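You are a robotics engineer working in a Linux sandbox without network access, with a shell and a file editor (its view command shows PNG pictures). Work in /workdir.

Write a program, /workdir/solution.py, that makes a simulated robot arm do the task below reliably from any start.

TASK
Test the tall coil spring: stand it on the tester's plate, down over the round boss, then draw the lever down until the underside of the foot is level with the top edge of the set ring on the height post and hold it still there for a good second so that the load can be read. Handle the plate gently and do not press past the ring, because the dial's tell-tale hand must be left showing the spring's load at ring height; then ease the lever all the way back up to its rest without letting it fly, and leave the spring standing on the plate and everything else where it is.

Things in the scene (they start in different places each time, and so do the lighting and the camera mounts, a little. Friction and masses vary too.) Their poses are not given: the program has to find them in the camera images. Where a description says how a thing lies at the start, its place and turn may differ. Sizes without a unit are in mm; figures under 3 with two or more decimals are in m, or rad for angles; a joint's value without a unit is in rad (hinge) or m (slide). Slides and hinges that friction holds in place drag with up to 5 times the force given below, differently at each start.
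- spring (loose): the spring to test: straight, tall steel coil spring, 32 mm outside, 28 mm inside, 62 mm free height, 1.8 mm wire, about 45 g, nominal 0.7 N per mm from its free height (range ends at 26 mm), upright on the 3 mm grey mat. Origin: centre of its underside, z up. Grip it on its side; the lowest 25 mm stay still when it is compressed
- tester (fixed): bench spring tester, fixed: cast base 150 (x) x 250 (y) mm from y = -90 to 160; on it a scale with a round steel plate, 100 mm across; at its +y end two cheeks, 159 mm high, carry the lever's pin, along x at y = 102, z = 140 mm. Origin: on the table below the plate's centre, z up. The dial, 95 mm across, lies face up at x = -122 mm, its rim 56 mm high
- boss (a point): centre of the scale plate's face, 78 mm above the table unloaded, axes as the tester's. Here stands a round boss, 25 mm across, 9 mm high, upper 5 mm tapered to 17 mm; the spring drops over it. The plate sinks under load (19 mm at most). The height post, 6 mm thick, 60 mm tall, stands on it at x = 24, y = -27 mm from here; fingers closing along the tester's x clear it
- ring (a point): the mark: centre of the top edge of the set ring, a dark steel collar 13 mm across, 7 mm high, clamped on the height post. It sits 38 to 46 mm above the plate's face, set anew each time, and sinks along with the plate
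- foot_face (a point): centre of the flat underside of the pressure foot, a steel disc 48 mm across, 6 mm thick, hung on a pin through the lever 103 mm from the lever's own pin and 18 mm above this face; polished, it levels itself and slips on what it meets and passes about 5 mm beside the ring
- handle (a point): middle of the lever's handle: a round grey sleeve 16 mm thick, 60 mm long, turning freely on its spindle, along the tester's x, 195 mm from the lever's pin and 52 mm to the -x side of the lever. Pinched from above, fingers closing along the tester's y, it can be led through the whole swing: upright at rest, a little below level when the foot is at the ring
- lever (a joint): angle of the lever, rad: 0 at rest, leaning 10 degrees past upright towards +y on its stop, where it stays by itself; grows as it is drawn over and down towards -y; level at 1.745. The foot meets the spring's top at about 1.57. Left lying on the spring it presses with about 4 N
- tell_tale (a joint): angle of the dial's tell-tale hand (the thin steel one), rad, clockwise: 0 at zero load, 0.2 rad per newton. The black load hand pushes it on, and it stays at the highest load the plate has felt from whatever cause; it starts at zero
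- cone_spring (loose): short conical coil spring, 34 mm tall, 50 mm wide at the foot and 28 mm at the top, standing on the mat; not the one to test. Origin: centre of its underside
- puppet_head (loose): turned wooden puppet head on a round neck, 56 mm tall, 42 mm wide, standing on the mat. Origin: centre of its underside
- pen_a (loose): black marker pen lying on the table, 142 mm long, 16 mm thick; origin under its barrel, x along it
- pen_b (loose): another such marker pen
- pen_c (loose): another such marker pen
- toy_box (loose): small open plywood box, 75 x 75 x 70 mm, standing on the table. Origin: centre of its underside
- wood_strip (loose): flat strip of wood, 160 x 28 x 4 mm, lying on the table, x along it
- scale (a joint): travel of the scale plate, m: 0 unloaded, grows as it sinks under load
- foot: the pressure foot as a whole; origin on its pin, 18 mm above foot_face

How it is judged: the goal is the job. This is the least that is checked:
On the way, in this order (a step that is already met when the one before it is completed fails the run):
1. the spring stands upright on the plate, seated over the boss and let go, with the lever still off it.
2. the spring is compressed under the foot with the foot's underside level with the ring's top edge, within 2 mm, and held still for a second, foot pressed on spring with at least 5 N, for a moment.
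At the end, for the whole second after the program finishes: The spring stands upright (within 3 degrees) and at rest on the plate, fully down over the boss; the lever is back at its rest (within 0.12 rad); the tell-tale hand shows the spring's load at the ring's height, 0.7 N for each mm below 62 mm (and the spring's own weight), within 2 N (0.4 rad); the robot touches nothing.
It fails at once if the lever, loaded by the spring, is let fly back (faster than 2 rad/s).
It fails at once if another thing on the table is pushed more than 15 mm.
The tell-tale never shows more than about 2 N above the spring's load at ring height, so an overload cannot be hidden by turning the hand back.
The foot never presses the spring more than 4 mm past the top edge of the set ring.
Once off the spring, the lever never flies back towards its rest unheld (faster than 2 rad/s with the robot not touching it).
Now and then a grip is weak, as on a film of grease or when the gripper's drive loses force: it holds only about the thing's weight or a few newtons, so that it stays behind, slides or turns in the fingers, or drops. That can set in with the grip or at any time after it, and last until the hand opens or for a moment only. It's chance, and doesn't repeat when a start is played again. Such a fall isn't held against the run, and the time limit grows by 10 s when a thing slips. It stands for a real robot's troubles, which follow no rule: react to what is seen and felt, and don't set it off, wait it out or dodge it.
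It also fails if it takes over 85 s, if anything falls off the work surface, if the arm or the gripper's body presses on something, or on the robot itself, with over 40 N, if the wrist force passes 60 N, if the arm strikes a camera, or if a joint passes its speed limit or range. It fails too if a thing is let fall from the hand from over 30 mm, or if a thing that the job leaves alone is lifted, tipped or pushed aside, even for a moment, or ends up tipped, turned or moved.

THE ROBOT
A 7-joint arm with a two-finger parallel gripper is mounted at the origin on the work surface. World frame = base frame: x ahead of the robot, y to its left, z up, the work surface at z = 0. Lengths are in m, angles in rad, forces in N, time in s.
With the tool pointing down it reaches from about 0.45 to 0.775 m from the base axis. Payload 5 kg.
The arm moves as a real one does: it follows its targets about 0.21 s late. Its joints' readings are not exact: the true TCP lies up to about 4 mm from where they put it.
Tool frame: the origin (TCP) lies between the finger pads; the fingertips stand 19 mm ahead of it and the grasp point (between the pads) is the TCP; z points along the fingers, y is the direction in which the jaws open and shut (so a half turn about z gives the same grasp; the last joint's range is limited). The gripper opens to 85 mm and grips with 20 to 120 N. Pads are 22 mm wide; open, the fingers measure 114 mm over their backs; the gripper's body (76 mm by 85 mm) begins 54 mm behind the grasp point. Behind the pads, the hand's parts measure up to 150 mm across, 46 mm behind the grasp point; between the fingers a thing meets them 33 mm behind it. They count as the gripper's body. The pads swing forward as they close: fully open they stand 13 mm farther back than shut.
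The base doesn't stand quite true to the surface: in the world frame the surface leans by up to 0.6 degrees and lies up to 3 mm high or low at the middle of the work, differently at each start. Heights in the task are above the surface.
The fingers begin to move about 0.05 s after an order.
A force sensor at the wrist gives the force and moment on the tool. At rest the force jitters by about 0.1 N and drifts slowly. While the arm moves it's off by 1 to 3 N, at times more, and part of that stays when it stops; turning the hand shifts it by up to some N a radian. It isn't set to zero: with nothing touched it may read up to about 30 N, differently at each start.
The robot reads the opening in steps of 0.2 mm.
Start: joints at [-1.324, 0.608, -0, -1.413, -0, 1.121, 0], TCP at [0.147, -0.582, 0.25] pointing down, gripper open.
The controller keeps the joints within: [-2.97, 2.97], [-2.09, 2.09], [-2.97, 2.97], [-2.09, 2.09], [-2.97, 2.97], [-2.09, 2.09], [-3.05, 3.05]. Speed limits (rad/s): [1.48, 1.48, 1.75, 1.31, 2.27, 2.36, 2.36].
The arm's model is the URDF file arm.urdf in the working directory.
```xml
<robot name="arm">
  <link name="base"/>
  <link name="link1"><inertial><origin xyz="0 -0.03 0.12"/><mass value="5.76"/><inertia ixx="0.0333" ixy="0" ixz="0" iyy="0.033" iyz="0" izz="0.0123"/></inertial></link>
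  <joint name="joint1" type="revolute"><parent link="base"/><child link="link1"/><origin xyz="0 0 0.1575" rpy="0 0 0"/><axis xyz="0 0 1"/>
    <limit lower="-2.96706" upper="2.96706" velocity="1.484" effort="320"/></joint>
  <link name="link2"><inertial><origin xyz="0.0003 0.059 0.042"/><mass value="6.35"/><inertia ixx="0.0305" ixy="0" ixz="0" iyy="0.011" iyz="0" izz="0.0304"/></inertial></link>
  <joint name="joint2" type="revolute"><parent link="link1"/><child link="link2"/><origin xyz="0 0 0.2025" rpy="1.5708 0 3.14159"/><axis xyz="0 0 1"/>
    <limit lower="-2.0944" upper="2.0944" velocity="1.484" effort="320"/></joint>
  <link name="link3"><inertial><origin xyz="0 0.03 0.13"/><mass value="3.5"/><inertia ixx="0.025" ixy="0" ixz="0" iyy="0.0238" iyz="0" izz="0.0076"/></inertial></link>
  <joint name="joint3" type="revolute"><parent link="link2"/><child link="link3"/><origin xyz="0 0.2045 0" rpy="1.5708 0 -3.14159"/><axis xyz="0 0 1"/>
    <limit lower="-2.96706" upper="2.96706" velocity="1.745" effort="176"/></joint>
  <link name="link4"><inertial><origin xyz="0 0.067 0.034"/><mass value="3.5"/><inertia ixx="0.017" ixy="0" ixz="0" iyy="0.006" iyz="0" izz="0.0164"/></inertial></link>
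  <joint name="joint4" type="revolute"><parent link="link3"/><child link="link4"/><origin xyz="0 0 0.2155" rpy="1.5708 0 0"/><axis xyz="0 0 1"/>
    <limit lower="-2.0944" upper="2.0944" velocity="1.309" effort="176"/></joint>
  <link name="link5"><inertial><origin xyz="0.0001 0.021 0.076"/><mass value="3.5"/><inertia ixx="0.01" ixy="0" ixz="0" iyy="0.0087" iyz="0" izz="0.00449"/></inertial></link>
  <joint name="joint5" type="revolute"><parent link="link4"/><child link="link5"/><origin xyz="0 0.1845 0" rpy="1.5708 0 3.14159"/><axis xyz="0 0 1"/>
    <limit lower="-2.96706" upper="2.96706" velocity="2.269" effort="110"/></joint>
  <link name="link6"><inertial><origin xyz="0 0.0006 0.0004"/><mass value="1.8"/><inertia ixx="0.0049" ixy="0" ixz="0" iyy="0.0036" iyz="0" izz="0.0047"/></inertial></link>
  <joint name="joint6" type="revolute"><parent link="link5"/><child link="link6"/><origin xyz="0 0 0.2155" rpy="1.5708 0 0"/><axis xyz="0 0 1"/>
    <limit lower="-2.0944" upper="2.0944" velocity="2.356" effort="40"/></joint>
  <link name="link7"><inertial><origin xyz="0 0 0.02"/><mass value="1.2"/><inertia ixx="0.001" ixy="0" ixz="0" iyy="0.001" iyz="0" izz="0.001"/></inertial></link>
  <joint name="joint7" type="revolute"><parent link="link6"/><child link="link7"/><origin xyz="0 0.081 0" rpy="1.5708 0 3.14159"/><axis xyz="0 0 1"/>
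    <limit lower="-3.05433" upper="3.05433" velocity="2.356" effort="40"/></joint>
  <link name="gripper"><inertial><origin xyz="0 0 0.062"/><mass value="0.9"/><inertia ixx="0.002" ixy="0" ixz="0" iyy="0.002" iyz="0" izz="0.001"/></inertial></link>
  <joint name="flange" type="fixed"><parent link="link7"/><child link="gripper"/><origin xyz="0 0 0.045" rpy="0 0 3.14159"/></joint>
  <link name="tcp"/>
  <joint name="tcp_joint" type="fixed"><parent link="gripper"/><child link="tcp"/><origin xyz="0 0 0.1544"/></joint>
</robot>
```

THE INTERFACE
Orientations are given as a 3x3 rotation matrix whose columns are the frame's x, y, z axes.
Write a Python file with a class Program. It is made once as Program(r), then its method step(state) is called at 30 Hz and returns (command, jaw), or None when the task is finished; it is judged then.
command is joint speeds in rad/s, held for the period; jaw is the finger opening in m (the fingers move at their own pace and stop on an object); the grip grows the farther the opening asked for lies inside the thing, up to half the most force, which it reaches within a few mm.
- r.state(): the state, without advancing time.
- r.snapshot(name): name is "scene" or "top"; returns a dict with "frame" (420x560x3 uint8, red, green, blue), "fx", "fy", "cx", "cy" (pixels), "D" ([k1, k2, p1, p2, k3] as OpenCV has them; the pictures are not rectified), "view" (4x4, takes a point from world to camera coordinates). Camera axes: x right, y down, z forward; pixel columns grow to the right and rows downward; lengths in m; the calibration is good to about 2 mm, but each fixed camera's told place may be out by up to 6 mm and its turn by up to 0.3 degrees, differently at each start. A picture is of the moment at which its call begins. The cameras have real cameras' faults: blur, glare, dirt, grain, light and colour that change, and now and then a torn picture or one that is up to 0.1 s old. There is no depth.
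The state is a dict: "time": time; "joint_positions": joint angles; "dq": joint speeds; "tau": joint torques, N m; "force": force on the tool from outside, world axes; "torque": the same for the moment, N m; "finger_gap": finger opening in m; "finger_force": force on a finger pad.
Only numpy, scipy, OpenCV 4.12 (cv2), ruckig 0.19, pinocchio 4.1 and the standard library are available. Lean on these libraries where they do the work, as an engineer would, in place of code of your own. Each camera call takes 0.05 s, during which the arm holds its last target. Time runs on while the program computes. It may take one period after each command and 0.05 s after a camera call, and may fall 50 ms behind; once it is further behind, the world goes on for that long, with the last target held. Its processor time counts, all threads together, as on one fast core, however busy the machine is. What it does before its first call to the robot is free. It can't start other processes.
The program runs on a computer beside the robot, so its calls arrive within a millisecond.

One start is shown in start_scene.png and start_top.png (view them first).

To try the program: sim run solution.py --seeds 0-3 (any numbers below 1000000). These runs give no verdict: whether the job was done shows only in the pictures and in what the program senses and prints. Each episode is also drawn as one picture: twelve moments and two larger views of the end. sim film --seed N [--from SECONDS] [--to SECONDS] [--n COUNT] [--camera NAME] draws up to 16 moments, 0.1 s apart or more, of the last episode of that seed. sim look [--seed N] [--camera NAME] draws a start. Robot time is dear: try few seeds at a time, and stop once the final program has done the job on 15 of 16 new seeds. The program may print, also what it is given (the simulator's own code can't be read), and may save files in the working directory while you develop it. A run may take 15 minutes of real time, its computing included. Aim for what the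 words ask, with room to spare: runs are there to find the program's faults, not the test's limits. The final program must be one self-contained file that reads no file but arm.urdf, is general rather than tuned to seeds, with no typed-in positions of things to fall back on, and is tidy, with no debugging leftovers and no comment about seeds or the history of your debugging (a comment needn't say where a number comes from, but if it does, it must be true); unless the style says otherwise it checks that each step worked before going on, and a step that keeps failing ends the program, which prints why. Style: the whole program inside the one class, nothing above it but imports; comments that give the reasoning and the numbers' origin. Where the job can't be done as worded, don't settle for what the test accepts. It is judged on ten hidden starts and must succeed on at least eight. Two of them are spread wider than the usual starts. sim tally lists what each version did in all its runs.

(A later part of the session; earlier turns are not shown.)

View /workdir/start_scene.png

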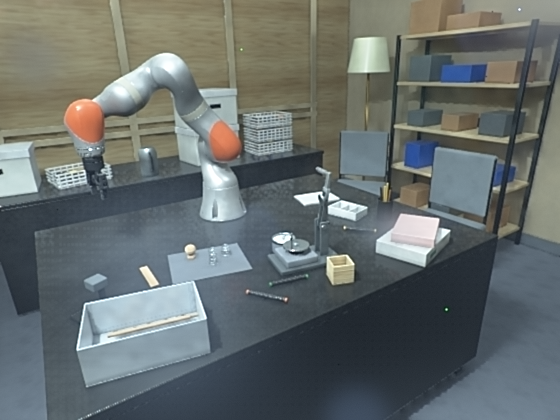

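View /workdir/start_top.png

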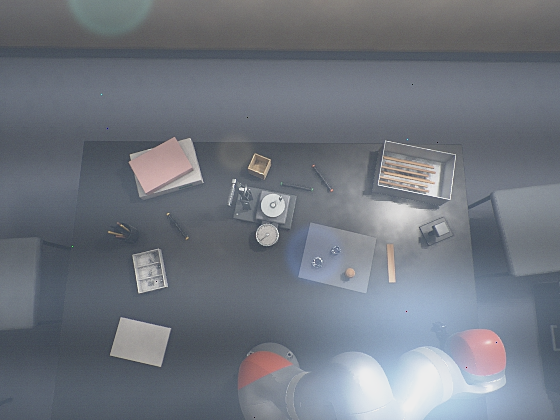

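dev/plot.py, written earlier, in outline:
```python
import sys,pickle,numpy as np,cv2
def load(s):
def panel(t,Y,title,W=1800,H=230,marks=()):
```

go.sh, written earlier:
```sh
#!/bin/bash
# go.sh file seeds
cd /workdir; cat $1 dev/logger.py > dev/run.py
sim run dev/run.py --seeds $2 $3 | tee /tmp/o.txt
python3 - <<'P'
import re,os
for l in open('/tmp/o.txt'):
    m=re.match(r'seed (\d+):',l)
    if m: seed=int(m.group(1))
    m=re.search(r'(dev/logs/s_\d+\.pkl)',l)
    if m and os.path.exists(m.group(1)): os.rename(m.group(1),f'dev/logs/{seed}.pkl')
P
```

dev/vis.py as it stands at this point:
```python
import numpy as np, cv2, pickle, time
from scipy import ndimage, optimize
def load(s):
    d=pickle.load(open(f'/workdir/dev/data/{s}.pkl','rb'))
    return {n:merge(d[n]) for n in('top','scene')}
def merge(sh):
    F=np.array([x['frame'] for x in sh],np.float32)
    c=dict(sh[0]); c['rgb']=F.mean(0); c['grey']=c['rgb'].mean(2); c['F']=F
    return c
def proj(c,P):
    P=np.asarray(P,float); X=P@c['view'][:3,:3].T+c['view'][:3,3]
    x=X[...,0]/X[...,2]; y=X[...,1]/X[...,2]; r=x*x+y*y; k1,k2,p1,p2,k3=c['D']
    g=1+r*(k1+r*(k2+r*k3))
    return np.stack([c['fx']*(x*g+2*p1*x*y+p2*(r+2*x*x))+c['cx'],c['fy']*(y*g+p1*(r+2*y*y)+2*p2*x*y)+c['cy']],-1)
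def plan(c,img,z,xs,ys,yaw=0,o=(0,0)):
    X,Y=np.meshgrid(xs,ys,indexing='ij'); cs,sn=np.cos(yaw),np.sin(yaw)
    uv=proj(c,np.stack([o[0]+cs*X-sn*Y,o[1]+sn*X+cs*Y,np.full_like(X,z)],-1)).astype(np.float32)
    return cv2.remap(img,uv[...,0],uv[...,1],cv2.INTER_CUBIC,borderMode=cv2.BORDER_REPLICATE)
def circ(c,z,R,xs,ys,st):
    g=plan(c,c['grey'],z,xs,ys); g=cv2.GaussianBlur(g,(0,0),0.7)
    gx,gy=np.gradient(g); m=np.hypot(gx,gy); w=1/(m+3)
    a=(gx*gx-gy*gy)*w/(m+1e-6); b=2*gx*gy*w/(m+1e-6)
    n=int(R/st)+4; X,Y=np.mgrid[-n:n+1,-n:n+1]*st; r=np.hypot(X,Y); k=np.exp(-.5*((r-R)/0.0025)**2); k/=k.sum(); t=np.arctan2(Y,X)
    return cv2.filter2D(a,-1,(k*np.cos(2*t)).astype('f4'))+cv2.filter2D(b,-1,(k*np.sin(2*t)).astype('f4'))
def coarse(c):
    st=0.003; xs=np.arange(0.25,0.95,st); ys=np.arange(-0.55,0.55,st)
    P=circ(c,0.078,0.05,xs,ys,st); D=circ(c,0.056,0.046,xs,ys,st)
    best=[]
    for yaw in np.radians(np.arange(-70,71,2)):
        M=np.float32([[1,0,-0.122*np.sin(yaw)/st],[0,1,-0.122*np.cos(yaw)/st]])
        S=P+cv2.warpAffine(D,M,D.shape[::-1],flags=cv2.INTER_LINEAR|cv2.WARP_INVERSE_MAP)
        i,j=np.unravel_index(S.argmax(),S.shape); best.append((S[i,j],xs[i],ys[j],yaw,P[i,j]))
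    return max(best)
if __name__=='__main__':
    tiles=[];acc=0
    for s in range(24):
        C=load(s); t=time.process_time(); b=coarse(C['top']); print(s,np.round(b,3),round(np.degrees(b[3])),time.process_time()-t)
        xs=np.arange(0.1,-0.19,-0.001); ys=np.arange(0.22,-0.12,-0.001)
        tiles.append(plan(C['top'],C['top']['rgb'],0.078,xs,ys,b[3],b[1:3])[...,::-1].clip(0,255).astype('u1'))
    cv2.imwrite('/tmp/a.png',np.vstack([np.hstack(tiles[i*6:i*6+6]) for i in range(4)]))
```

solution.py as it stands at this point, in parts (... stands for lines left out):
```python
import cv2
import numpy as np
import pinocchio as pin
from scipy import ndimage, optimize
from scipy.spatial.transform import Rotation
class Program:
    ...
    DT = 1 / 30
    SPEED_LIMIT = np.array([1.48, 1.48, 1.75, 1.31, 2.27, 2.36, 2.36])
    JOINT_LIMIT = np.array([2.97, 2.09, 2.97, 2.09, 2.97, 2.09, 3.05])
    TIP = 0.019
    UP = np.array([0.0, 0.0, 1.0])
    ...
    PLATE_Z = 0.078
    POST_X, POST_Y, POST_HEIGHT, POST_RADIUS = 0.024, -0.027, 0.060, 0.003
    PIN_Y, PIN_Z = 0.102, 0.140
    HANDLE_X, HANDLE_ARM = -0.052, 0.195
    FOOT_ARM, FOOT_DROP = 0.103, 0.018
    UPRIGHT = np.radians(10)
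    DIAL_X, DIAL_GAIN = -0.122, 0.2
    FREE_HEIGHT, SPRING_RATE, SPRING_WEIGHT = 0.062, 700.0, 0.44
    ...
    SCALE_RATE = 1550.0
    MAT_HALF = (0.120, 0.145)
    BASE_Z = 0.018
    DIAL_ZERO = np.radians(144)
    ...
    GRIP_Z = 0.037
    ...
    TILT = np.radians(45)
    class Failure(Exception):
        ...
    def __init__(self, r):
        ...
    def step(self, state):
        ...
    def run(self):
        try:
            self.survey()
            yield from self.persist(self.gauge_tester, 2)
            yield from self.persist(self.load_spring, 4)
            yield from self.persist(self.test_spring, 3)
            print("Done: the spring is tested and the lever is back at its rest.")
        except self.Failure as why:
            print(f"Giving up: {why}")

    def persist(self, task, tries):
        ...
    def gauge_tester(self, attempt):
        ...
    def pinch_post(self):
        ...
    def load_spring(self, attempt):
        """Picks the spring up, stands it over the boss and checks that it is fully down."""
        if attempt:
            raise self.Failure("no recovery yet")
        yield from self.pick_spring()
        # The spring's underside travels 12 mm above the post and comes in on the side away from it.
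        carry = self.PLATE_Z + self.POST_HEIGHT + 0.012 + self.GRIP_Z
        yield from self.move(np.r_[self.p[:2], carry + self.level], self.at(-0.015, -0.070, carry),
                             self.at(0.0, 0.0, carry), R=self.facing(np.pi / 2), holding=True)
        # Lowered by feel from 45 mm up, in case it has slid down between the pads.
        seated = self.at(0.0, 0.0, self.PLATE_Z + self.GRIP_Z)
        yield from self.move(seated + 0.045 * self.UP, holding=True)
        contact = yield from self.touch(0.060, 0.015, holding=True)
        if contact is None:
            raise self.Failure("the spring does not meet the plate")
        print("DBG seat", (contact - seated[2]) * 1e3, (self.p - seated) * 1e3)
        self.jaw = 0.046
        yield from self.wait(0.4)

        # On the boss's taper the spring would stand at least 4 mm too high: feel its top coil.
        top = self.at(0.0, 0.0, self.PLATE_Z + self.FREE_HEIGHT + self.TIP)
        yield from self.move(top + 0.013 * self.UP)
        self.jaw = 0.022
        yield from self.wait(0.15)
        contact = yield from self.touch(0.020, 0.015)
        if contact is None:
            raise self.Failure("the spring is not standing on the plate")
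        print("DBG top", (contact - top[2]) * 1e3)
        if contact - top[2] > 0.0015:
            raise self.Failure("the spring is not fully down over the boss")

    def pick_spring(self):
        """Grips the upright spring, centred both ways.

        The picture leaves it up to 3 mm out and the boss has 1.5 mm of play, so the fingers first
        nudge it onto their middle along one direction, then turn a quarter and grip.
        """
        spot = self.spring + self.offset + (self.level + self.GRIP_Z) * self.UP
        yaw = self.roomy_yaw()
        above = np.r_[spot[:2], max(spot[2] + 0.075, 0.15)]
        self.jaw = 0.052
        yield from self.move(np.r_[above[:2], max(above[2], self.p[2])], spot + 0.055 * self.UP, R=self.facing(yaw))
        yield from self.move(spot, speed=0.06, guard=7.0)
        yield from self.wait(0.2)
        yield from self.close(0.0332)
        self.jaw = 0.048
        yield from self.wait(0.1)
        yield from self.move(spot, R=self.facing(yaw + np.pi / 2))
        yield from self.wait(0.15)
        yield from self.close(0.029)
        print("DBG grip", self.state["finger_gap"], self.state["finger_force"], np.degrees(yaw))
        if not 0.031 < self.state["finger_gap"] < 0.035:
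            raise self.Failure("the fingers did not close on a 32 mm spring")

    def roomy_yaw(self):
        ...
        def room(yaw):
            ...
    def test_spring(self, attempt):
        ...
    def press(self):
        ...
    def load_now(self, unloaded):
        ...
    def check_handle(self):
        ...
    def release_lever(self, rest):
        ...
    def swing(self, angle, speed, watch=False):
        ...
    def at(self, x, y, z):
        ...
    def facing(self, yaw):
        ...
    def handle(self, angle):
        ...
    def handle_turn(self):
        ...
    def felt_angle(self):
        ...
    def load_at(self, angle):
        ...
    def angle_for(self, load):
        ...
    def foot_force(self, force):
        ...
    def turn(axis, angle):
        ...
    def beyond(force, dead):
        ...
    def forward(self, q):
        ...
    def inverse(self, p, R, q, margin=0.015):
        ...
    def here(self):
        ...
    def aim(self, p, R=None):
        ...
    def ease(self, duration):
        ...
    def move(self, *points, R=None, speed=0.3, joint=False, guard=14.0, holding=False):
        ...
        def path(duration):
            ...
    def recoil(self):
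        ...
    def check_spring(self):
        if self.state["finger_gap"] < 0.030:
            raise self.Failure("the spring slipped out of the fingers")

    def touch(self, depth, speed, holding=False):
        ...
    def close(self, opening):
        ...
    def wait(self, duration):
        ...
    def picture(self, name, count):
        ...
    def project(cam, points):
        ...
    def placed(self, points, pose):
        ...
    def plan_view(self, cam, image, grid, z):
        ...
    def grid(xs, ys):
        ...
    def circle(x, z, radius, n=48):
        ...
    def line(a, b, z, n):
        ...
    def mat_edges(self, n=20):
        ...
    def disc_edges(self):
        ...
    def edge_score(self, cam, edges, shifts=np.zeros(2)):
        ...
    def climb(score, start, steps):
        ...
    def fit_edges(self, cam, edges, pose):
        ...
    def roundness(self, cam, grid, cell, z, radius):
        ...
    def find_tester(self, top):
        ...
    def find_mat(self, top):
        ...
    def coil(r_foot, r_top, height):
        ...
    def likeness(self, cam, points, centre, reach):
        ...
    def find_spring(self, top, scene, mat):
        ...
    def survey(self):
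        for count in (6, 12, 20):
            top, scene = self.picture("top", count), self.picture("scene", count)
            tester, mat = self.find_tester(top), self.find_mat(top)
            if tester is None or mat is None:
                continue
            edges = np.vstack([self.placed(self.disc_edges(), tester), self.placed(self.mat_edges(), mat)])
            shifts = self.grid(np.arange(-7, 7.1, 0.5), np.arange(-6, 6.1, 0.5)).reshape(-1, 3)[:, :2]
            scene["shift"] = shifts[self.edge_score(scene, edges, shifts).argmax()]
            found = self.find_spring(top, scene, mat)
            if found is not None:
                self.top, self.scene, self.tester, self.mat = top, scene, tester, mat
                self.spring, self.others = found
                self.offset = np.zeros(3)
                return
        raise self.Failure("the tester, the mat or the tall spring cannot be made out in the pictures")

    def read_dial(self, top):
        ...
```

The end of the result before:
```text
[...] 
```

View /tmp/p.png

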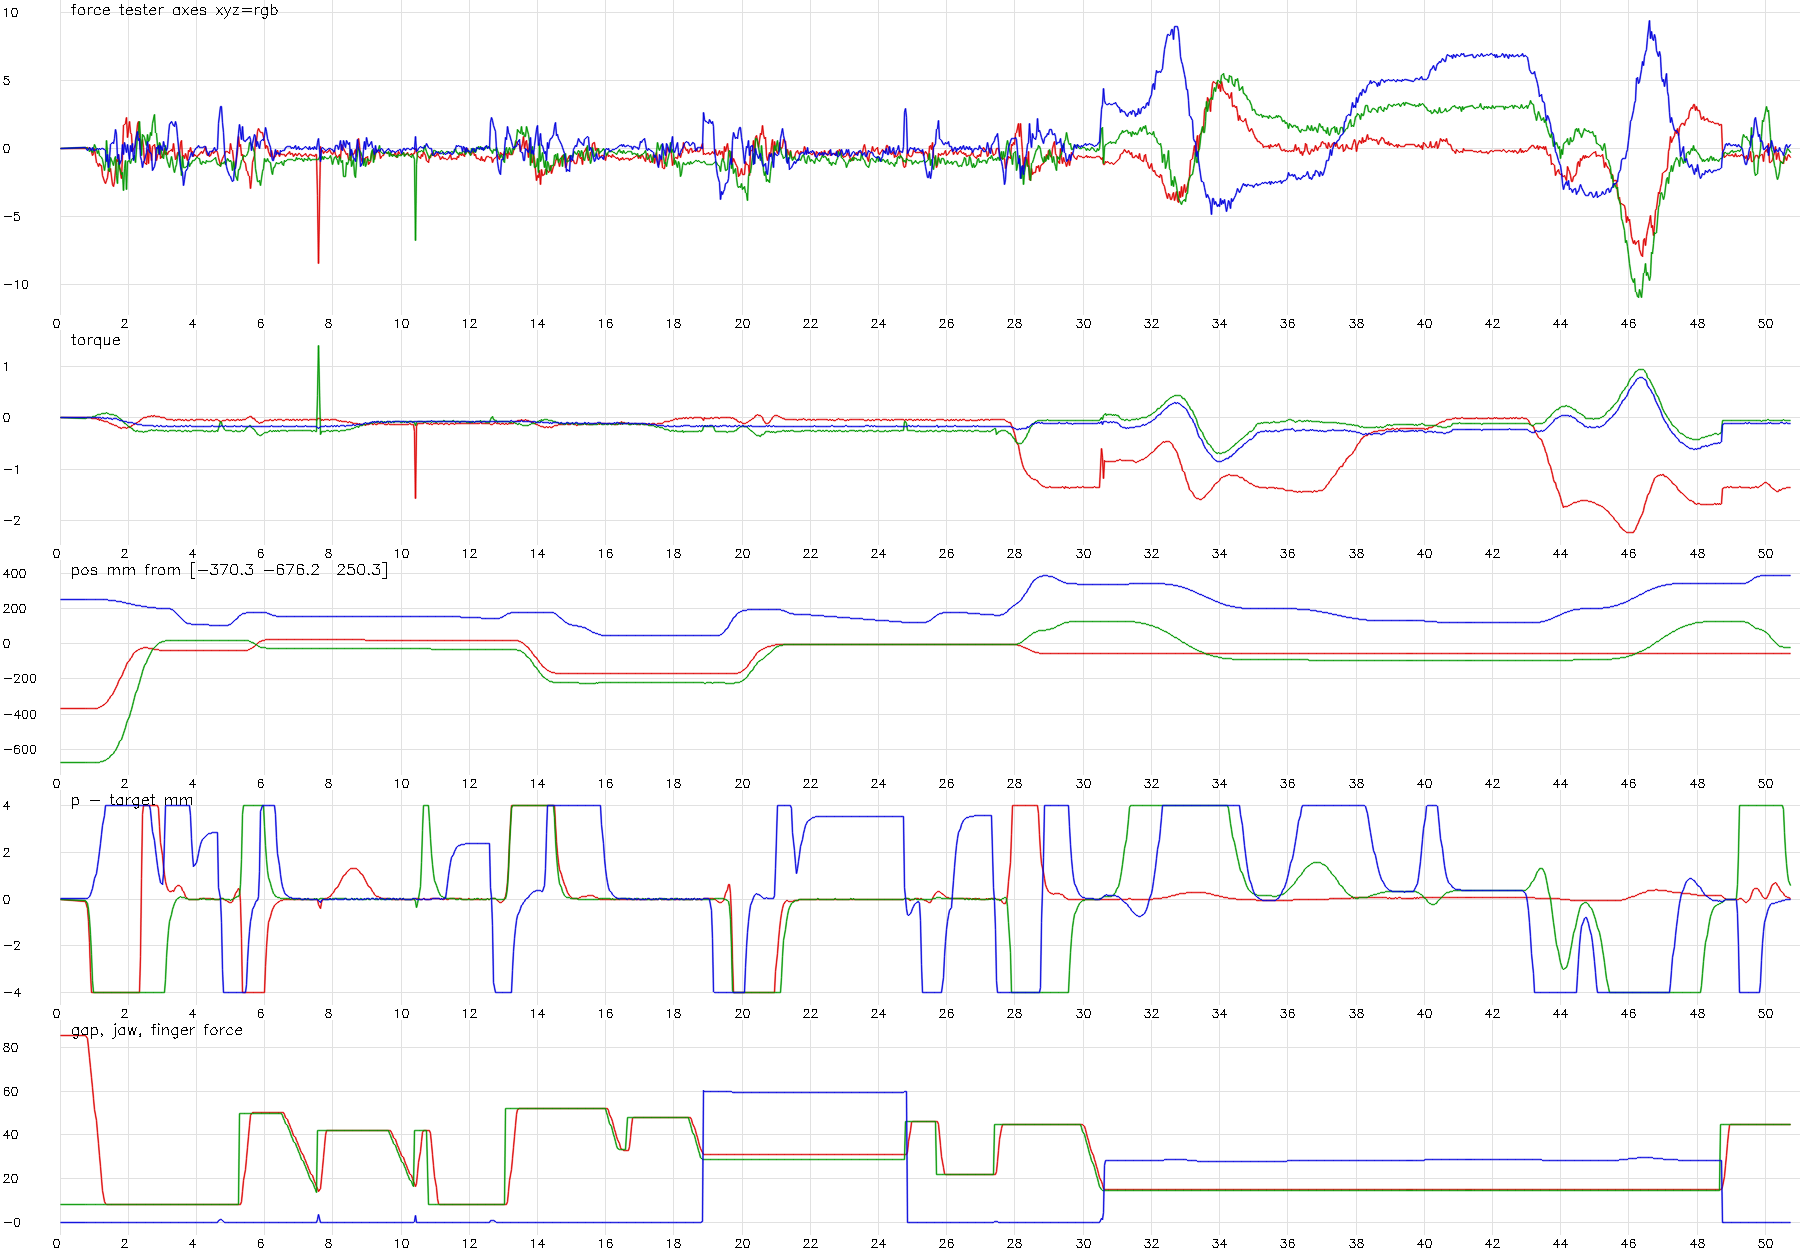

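```bash
cd /workdir; python3 - <<'E'
s=open('solution.py').read()
s=s.replace("yield from self.close(0.029)","yield from self.close(0.028)").replace('if not 0.031 < self.state["finger_gap"] < 0.035','if not 0.030 < self.state["finger_gap"] < 0.035').replace('self.state["finger_gap"] < 0.030:','self.state["finger_gap"] < 0.029:')
s=s.replace("                self.offset = np.zeros(3)\n","""                # The cameras are about equally good, so across the scene camera's view the truth
                # is best sought halfway between them.
                depth = (scene["view"] @ [*tester[:2], self.PLATE_Z, 1.0])[2]
                self.offset = 0.5 * scene["shift"][0] * depth / scene["fx"] * scene["view"][0, :3] * [1, 1, 0]
""")
open('solution.py','w').write(s)
E
dev/go.sh solution.py 4-9 | grep -v "DBG dial\|dev/logs\|drawn"
```

```text
seed 4: ran (53.23 s, 0.13 s of it while the program computed)
  peaks (forces smoothed over 0.04 s; joint_speed as a share of its limit): {'wrist_N': 14.02, 'joint_speed': 0.79}
  printed:
    The ring is 39.5 mm above the plate: 16.2 N to be shown.
    DBG offset [ 3.96057285 -1.24299882  0.        ] 4.83894761647137 [ 0. -2.]
    DBG grip 0.03116 59.980287330108695 0.0
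    DBG seat 0.8213238643568349 [-0.00157916 -0.00084211  0.09636085]
    DBG top -1.19625595054354
    DBG lean 0.0
    DBG loads [13.47 13.44] 13.220869083857044 16.17 [-0.04610121  0.38398995 -0.36551582]
    DBG loads [16.14 16.4 ] 15.707963267948966 16.17 [-0.11332614  0.34891093 -0.31699517]
    Held at the ring with 16.1 N on the plate.
    Done: the spring is tested and the lever is back at its rest.
    DBG final dial None 16.16525234361691
seed 5: ran (54.68 s, 0.11 s of it while the program computed)
  peaks (forces smoothed over 0.04 s; joint_speed as a share of its limit): {'wrist_N': 17.73, 'joint_speed': 0.79}
  printed:
    The ring is 45.2 mm above the plate: 12.2 N to be shown.
    DBG offset [-1.17378677 -2.42702963  0.        ] 2.844310259755192 [-1.  0.]
    DBG grip 0.031816 58.956630335887894 0.0
    DBG seat 2.8051680348775836 [-1.10859627e-03  5.02285886e-04  2.07518968e+00]
    DBG top -1.6926195238525232
    DBG lean 0.0
    DBG loads [9.59 8.83] 8.901179185171081 12.19 [ 1.0681092   0.39116276 -0.53470249]
    DBG loads [12.83 12.85] 11.780972450961723 12.19 [ 1.08835465  0.38537712 -0.53176366]
    DBG loads [12.23 10.81] 11.780972450961723 12.19 [ 1.09489602  0.38291592 -0.53022792]
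    DBG loads [12.61 11.67] 11.780972450961723 12.19 [ 1.09489602  0.38291592 -0.53022792]
    Held at the ring with 11.8 N on the plate.
    Done: the spring is tested and the lever is back at its rest.
    DBG final dial 11.780972450961723 12.194094858379032
seed 6: ran (51.34 s, 0.11 s of it while the program computed)
  peaks (forces smoothed over 0.04 s; joint_speed as a share of its limit): {'wrist_N': 16.77, 'joint_speed': 0.79}
  printed:
    The ring is 44.5 mm above the plate: 12.7 N to be shown.
    DBG offset [1.1235132  0.13242075 0.        ] 5.2375861644490955 [ 0.5 -0.5]
    DBG grip 0.032472 58.91796718351543 0.0
    DBG seat 0.30272630606244244 [-2.70844601e-05 -3.49710232e-06 -4.32738516e-01]
    DBG top -1.6960903163020513
    DBG lean 0.0
    DBG loads [10.01 10.18] 9.948376736367678 12.67 [-3.28111457  1.41502697 -1.2393528 ]
    DBG loads [12.61 13.07] 12.304571226560023 12.67 [-3.31544179  1.42260985 -1.24510789]
    Held at the ring with 12.6 N on the plate.
    Done: the spring is tested and the lever is back at its rest.
    DBG final dial 12.304571226560023 12.66616983827365
seed 7: ran (52.39 s, 0.12 s of it while the program computed)
  peaks (forces smoothed over 0.04 s; joint_speed as a share of its limit): {'wrist_N': 21.13, 'joint_speed': 0.79}
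  printed:
    The ring is 44.9 mm above the plate: 12.4 N to be shown.
    DBG offset [-1.72681408 -1.54474594  0.        ] 4.4509168912627715 [ 1.  -1.5]
    DBG grip 0.031324 59.964998696159455 59.99999999999999
    DBG seat 1.8395615190218289 [-2.62387396e-05 -7.44167092e-06  1.09937223e+00]
    DBG top -1.1917348889521617
    DBG lean 0.0
    DBG loads [9.78 9.69] 9.293878266869804 12.42 [ 0.54015257  1.27177691 -1.33338206]
    DBG loads [12.47 12.39] 12.042771838760872 12.42 [ 0.59633593  1.28007718 -1.34924024]
    Held at the ring with 12.4 N on the plate.
    Done: the spring is tested and the lever is back at its rest.
    DBG final dial None 12.4246527065609
seed 8: ran (52.13 s, 0.12 s of it while the program computed)
  peaks (forces smoothed over 0.04 s; joint_speed as a share of its limit): {'wrist_N': 14.13, 'joint_speed': 0.79}
  printed:
    The ring is 43.9 mm above the plate: 13.1 N to be shown.
    DBG offset [-1.67429055  1.13598353  0.        ] 1.6487693116667979 [1.5 2. ]
    DBG grip 0.032636 58.97161044180393 0.0
    DBG seat -0.6869094890542271 [-2.44878360e-05 -2.60487558e-06 -1.41039554e+00]
    DBG top -1.1959119601834545
    DBG lean 0.0
    DBG loads [10.49 10.14] 10.210176124166827 13.13 [-0.72637441  0.51103486 -0.39863284]
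    DBG loads [13.38 13.09] 12.82817000215832 13.13 [-0.72637441  0.51103486 -0.39863284]
    Held at the ring with 13.1 N on the plate.
    Done: the spring is tested and the lever is back at its rest.
    DBG final dial None 13.131322579268573
seed 9: ran (52.53 s, 0.12 s of it while the program computed)
  peaks (forces smoothed over 0.04 s; joint_speed as a share of its limit): {'wrist_N': 15.12, 'joint_speed': 0.79}
  printed:
    The ring is 43.5 mm above the plate: 13.4 N to be shown.
    DBG offset [-7.5305183  -4.41949851  0.        ] 1.236444232302042 [-1. -1.]
    DBG grip 0.031324 59.153202654961206 0.0
    DBG seat -1.693647669330098 [-2.68477492e-05 -9.38506509e-06 -2.42200862e+00]
    DBG top -1.6984496224125012
    DBG lean 8.0
    DBG loads [10.8  11.04] None 13.36 [ 0.9032204  -0.55093792  0.39437681]
    DBG loads [13.22 13.31] 13.08996938995747 13.36 [ 0.90731719 -0.57215767  0.41462991]
    Held at the ring with 13.2 N on the plate.
    Done: the spring is tested and the lever is back at its rest.
    DBG final dial None 13.363154782909595
6 run
```

```bash
cd /workdir/dev; cat > scan.py <<'E'
from plot import *
for s in sys.argv[1:]:
    A=load(s); o=[]
    for lo,hi,nm in((.027,.0301,'spring'),(.013,.0146,'handle')):
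        m=(A['jaw']>lo)&(A['jaw']<hi); m&=np.roll(m,8)&np.roll(m,4)
        if m.any(): o.append('%s F %.1f-%.1f gap %.1f-%.1f'%(nm,A['finger_force'][m].min(),A['finger_force'][m].max(),A['finger_gap'][m].min()*1e3,A['finger_gap'][m].max()*1e3))
    print(s,o)
E
python3 scan.py 0 1 4 5 6 7 8 9
cat > inj.py <<'E'

import os as _os
_B0 = Program
class Program(_B0):
    """dev only: lets go of the spring DELAY s after the grip, once"""
    _n=0; _done=False
    def step(s,st):
        out=super().step(st)
        if out is None: return None
        if abs(s.jaw-0.028)<1e-6 and not s._done:
            s._n+=1
            k=s._n-int(DELAY*30)
            if 0<=k<7: out=(out[0],0.037)
            if k>=7: s._done=True
        return out
E
cd ..; python3 - <<'E'
s=open('solution.py').read()
s=s.replace('raise self.Failure("no recovery yet")','''yield from self.move(np.r_[self.p[:2],0.25])
            yield from self.move(self.home[0],R=self.home[1],joint=True)
            yield from self.wait(0.4)
            self.picture("top",6); self.picture("scene",6)
            raise self.Failure("x")''').replace("self.load_spring, 4","self.load_spring, 2")
open('/tmp/v.py','w').write(s)
E
for p in "4 0.95" "5 1.4" "6 1.8"; do set -- $p; (cat /tmp/v.py; echo "DELAY=$2"; cat dev/inj.py) > dev/e3.py; dev/go.sh dev/e3.py $1 | grep -v "DBG\|dev/logs"; cp dev/logs/$1.pkl dev/logs/drop$1.pkl; done
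cd dev; python3 -c "
from plot import *
rows=[]
for s in (4,5,6):
    A=load('drop%d'%s); P=A['pics']; r=[]
    for sl,n,(x0,y0,x1,y1) in((slice(0,12),'top',(190,160,390,310)),(slice(12,24),'top',(190,160,390,310)),(slice(12,24),'scene',(150,180,350,330))):
        im=np.mean([p[2]['frame'] for p in P[sl] if p[1]==n],0).astype('u1')[y0:y1,x0:x1,::-1]; r.append(cv2.resize(im,None,fx=3.3,fy=3.3,interpolation=cv2.INTER_CUBIC))
    rows.append(np.hstack(r))
cv2.imwrite('/tmp/a.png',np.vstack(rows))"
```

View /tmp/a.png

```text
0 ['spring F 59.3-59.9 gap 31.3-31.3', 'handle F 27.8-29.7 gap 15.1-15.1']
1 ['spring F 58.9-59.7 gap 32.1-32.1', 'handle F 27.9-29.9 gap 15.1-15.1']
4 ['spring F 2.6-65.1 gap 31.2-32.0', 'handle F 27.5-29.5 gap 15.1-15.1']
5 ['spring F 59.0-59.6 gap 31.8-31.8', 'handle F 27.9-30.3 gap 15.1-15.1']
6 ['spring F 58.9-59.7 gap 32.5-32.5', 'handle F 28.1-30.7 gap 15.1-15.1']
7 ['spring F 59.5-60.0 gap 31.3-31.3', 'handle F 27.8-30.9 gap 15.1-15.1']
8 ['spring F 59.0-59.6 gap 32.6-32.6', 'handle F 27.7-29.8 gap 15.1-15.1']
9 ['spring F 59.1-59.4 gap 31.3-31.3', 'handle F 27.4-29.1 gap 15.1-15.1']
seed 4: ran (27.36 s, 0.16 s of it while the program computed)
  peaks (forces smoothed over 0.04 s; joint_speed as a share of its limit): {'wrist_N': 5.99, 'joint_speed': 0.79}
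  printed:
    The ring is 39.5 mm above the plate: 16.2 N to be shown.
    load_spring, try 1, at 21 s: the spring slipped out of the fingers
    load_spring, try 2, at 24 s: x
    Giving up: load_spring failed 2 times
seed 4 drawn, picture: /workdir/pics/film_37_4.png
1 run
seed 5: ran (28.01 s, 0.11 s of it while the program computed)
  peaks (forces smoothed over 0.04 s; joint_speed as a share of its limit): {'wrist_N': 6.38, 'joint_speed': 0.79}
  printed:
    The ring is 45.2 mm above the plate: 12.2 N to be shown.
    load_spring, try 1, at 21 s: the spring slipped out of the fingers
    load_spring, try 2, at 25 s: x
    Giving up: load_spring failed 2 times
seed 5 drawn, picture: /workdir/pics/film_38_5.png
1 run
seed 6: ran (27.83 s, 0.1 s of it while the program computed)
  peaks (forces smoothed over 0.04 s; joint_speed as a share of its limit): {'wrist_N': 4.87, 'joint_speed': 0.79}
  printed:
    The ring is 44.5 mm above the plate: 12.7 N to be shown.
    load_spring, try 1, at 21 s: the spring slipped out of the fingers
    load_spring, try 2, at 25 s: x
    Giving up: load_spring failed 2 times
seed 6 drawn, picture: /workdir/pics/film_39_6.png
1 run
```

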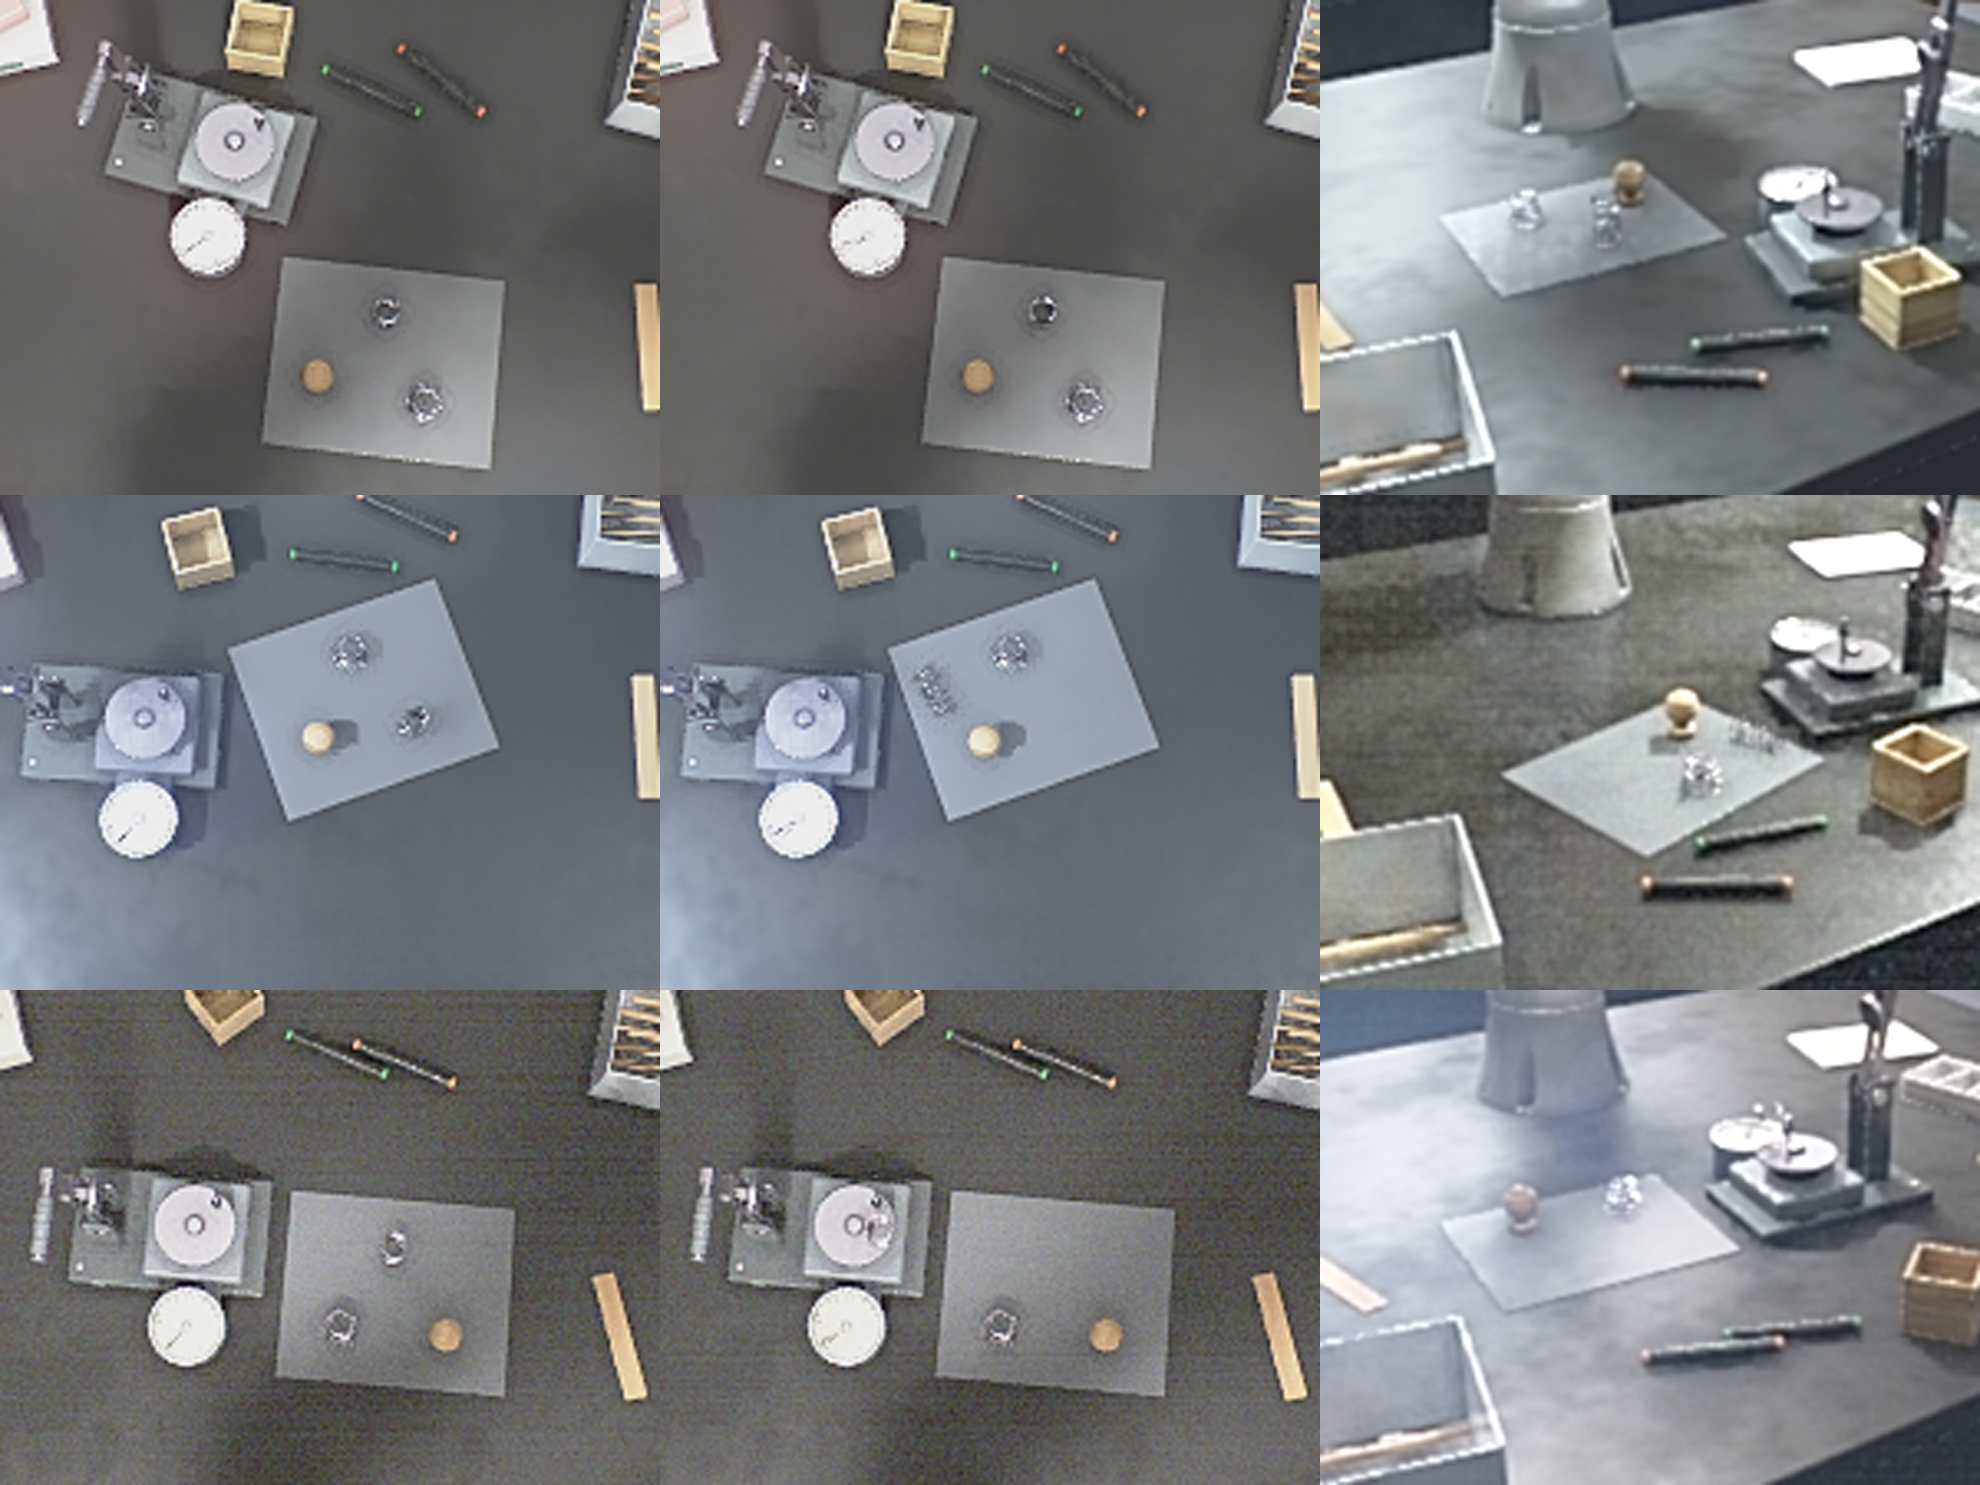

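```bash
cd /workdir/dev; python3 -c "
from vis import *
out=[]
for s in range(24):
    C=load(s)
    for n in C:
        F=C[n]['F'].mean(3); F=np.array([cv2.GaussianBlur(f,(0,0),1)-cv2.GaussianBlur(f,(0,0),4) for f in F]); M=np.median(F,0); e=np.sqrt(((F-M)**2).mean((1,2)))
        for i in range(8): out.append((e[i]/np.median(e),s,n,i))
out.sort(reverse=True); print([(round(float(o[0]),1),)+o[1:] for o in out[:16]])
cv2.imwrite('/tmp/a.png',np.vstack([np.hstack([load(s)[n]['F'][i][...,::-1].astype('u1') for _,s,n,i in out[k:k+3]]) for k in (0,3)]))
"
```

View /tmp/a.png

```text
[(5.6, 8, 'scene', 2), (3.4, 8, 'scene', 1), (2.9, 7, 'top', 0), (2.4, 8, 'scene', 3), (2.4, 19, 'top', 3), (2.2, 7, 'top', 5), (2.2, 17, 'top', 0), (2.1, 20, 'scene', 2), (2.1, 17, 'top', 3), (2.1, 23, 'top', 4), (1.9, 11, 'top', 4), (1.9, 17, 'scene', 3), (1.8, 1, 'top', 5), (1.8, 5, 'top', 5), (1.7, 11, 'scene', 5), (1.7, 5, 'top', 3)]
```

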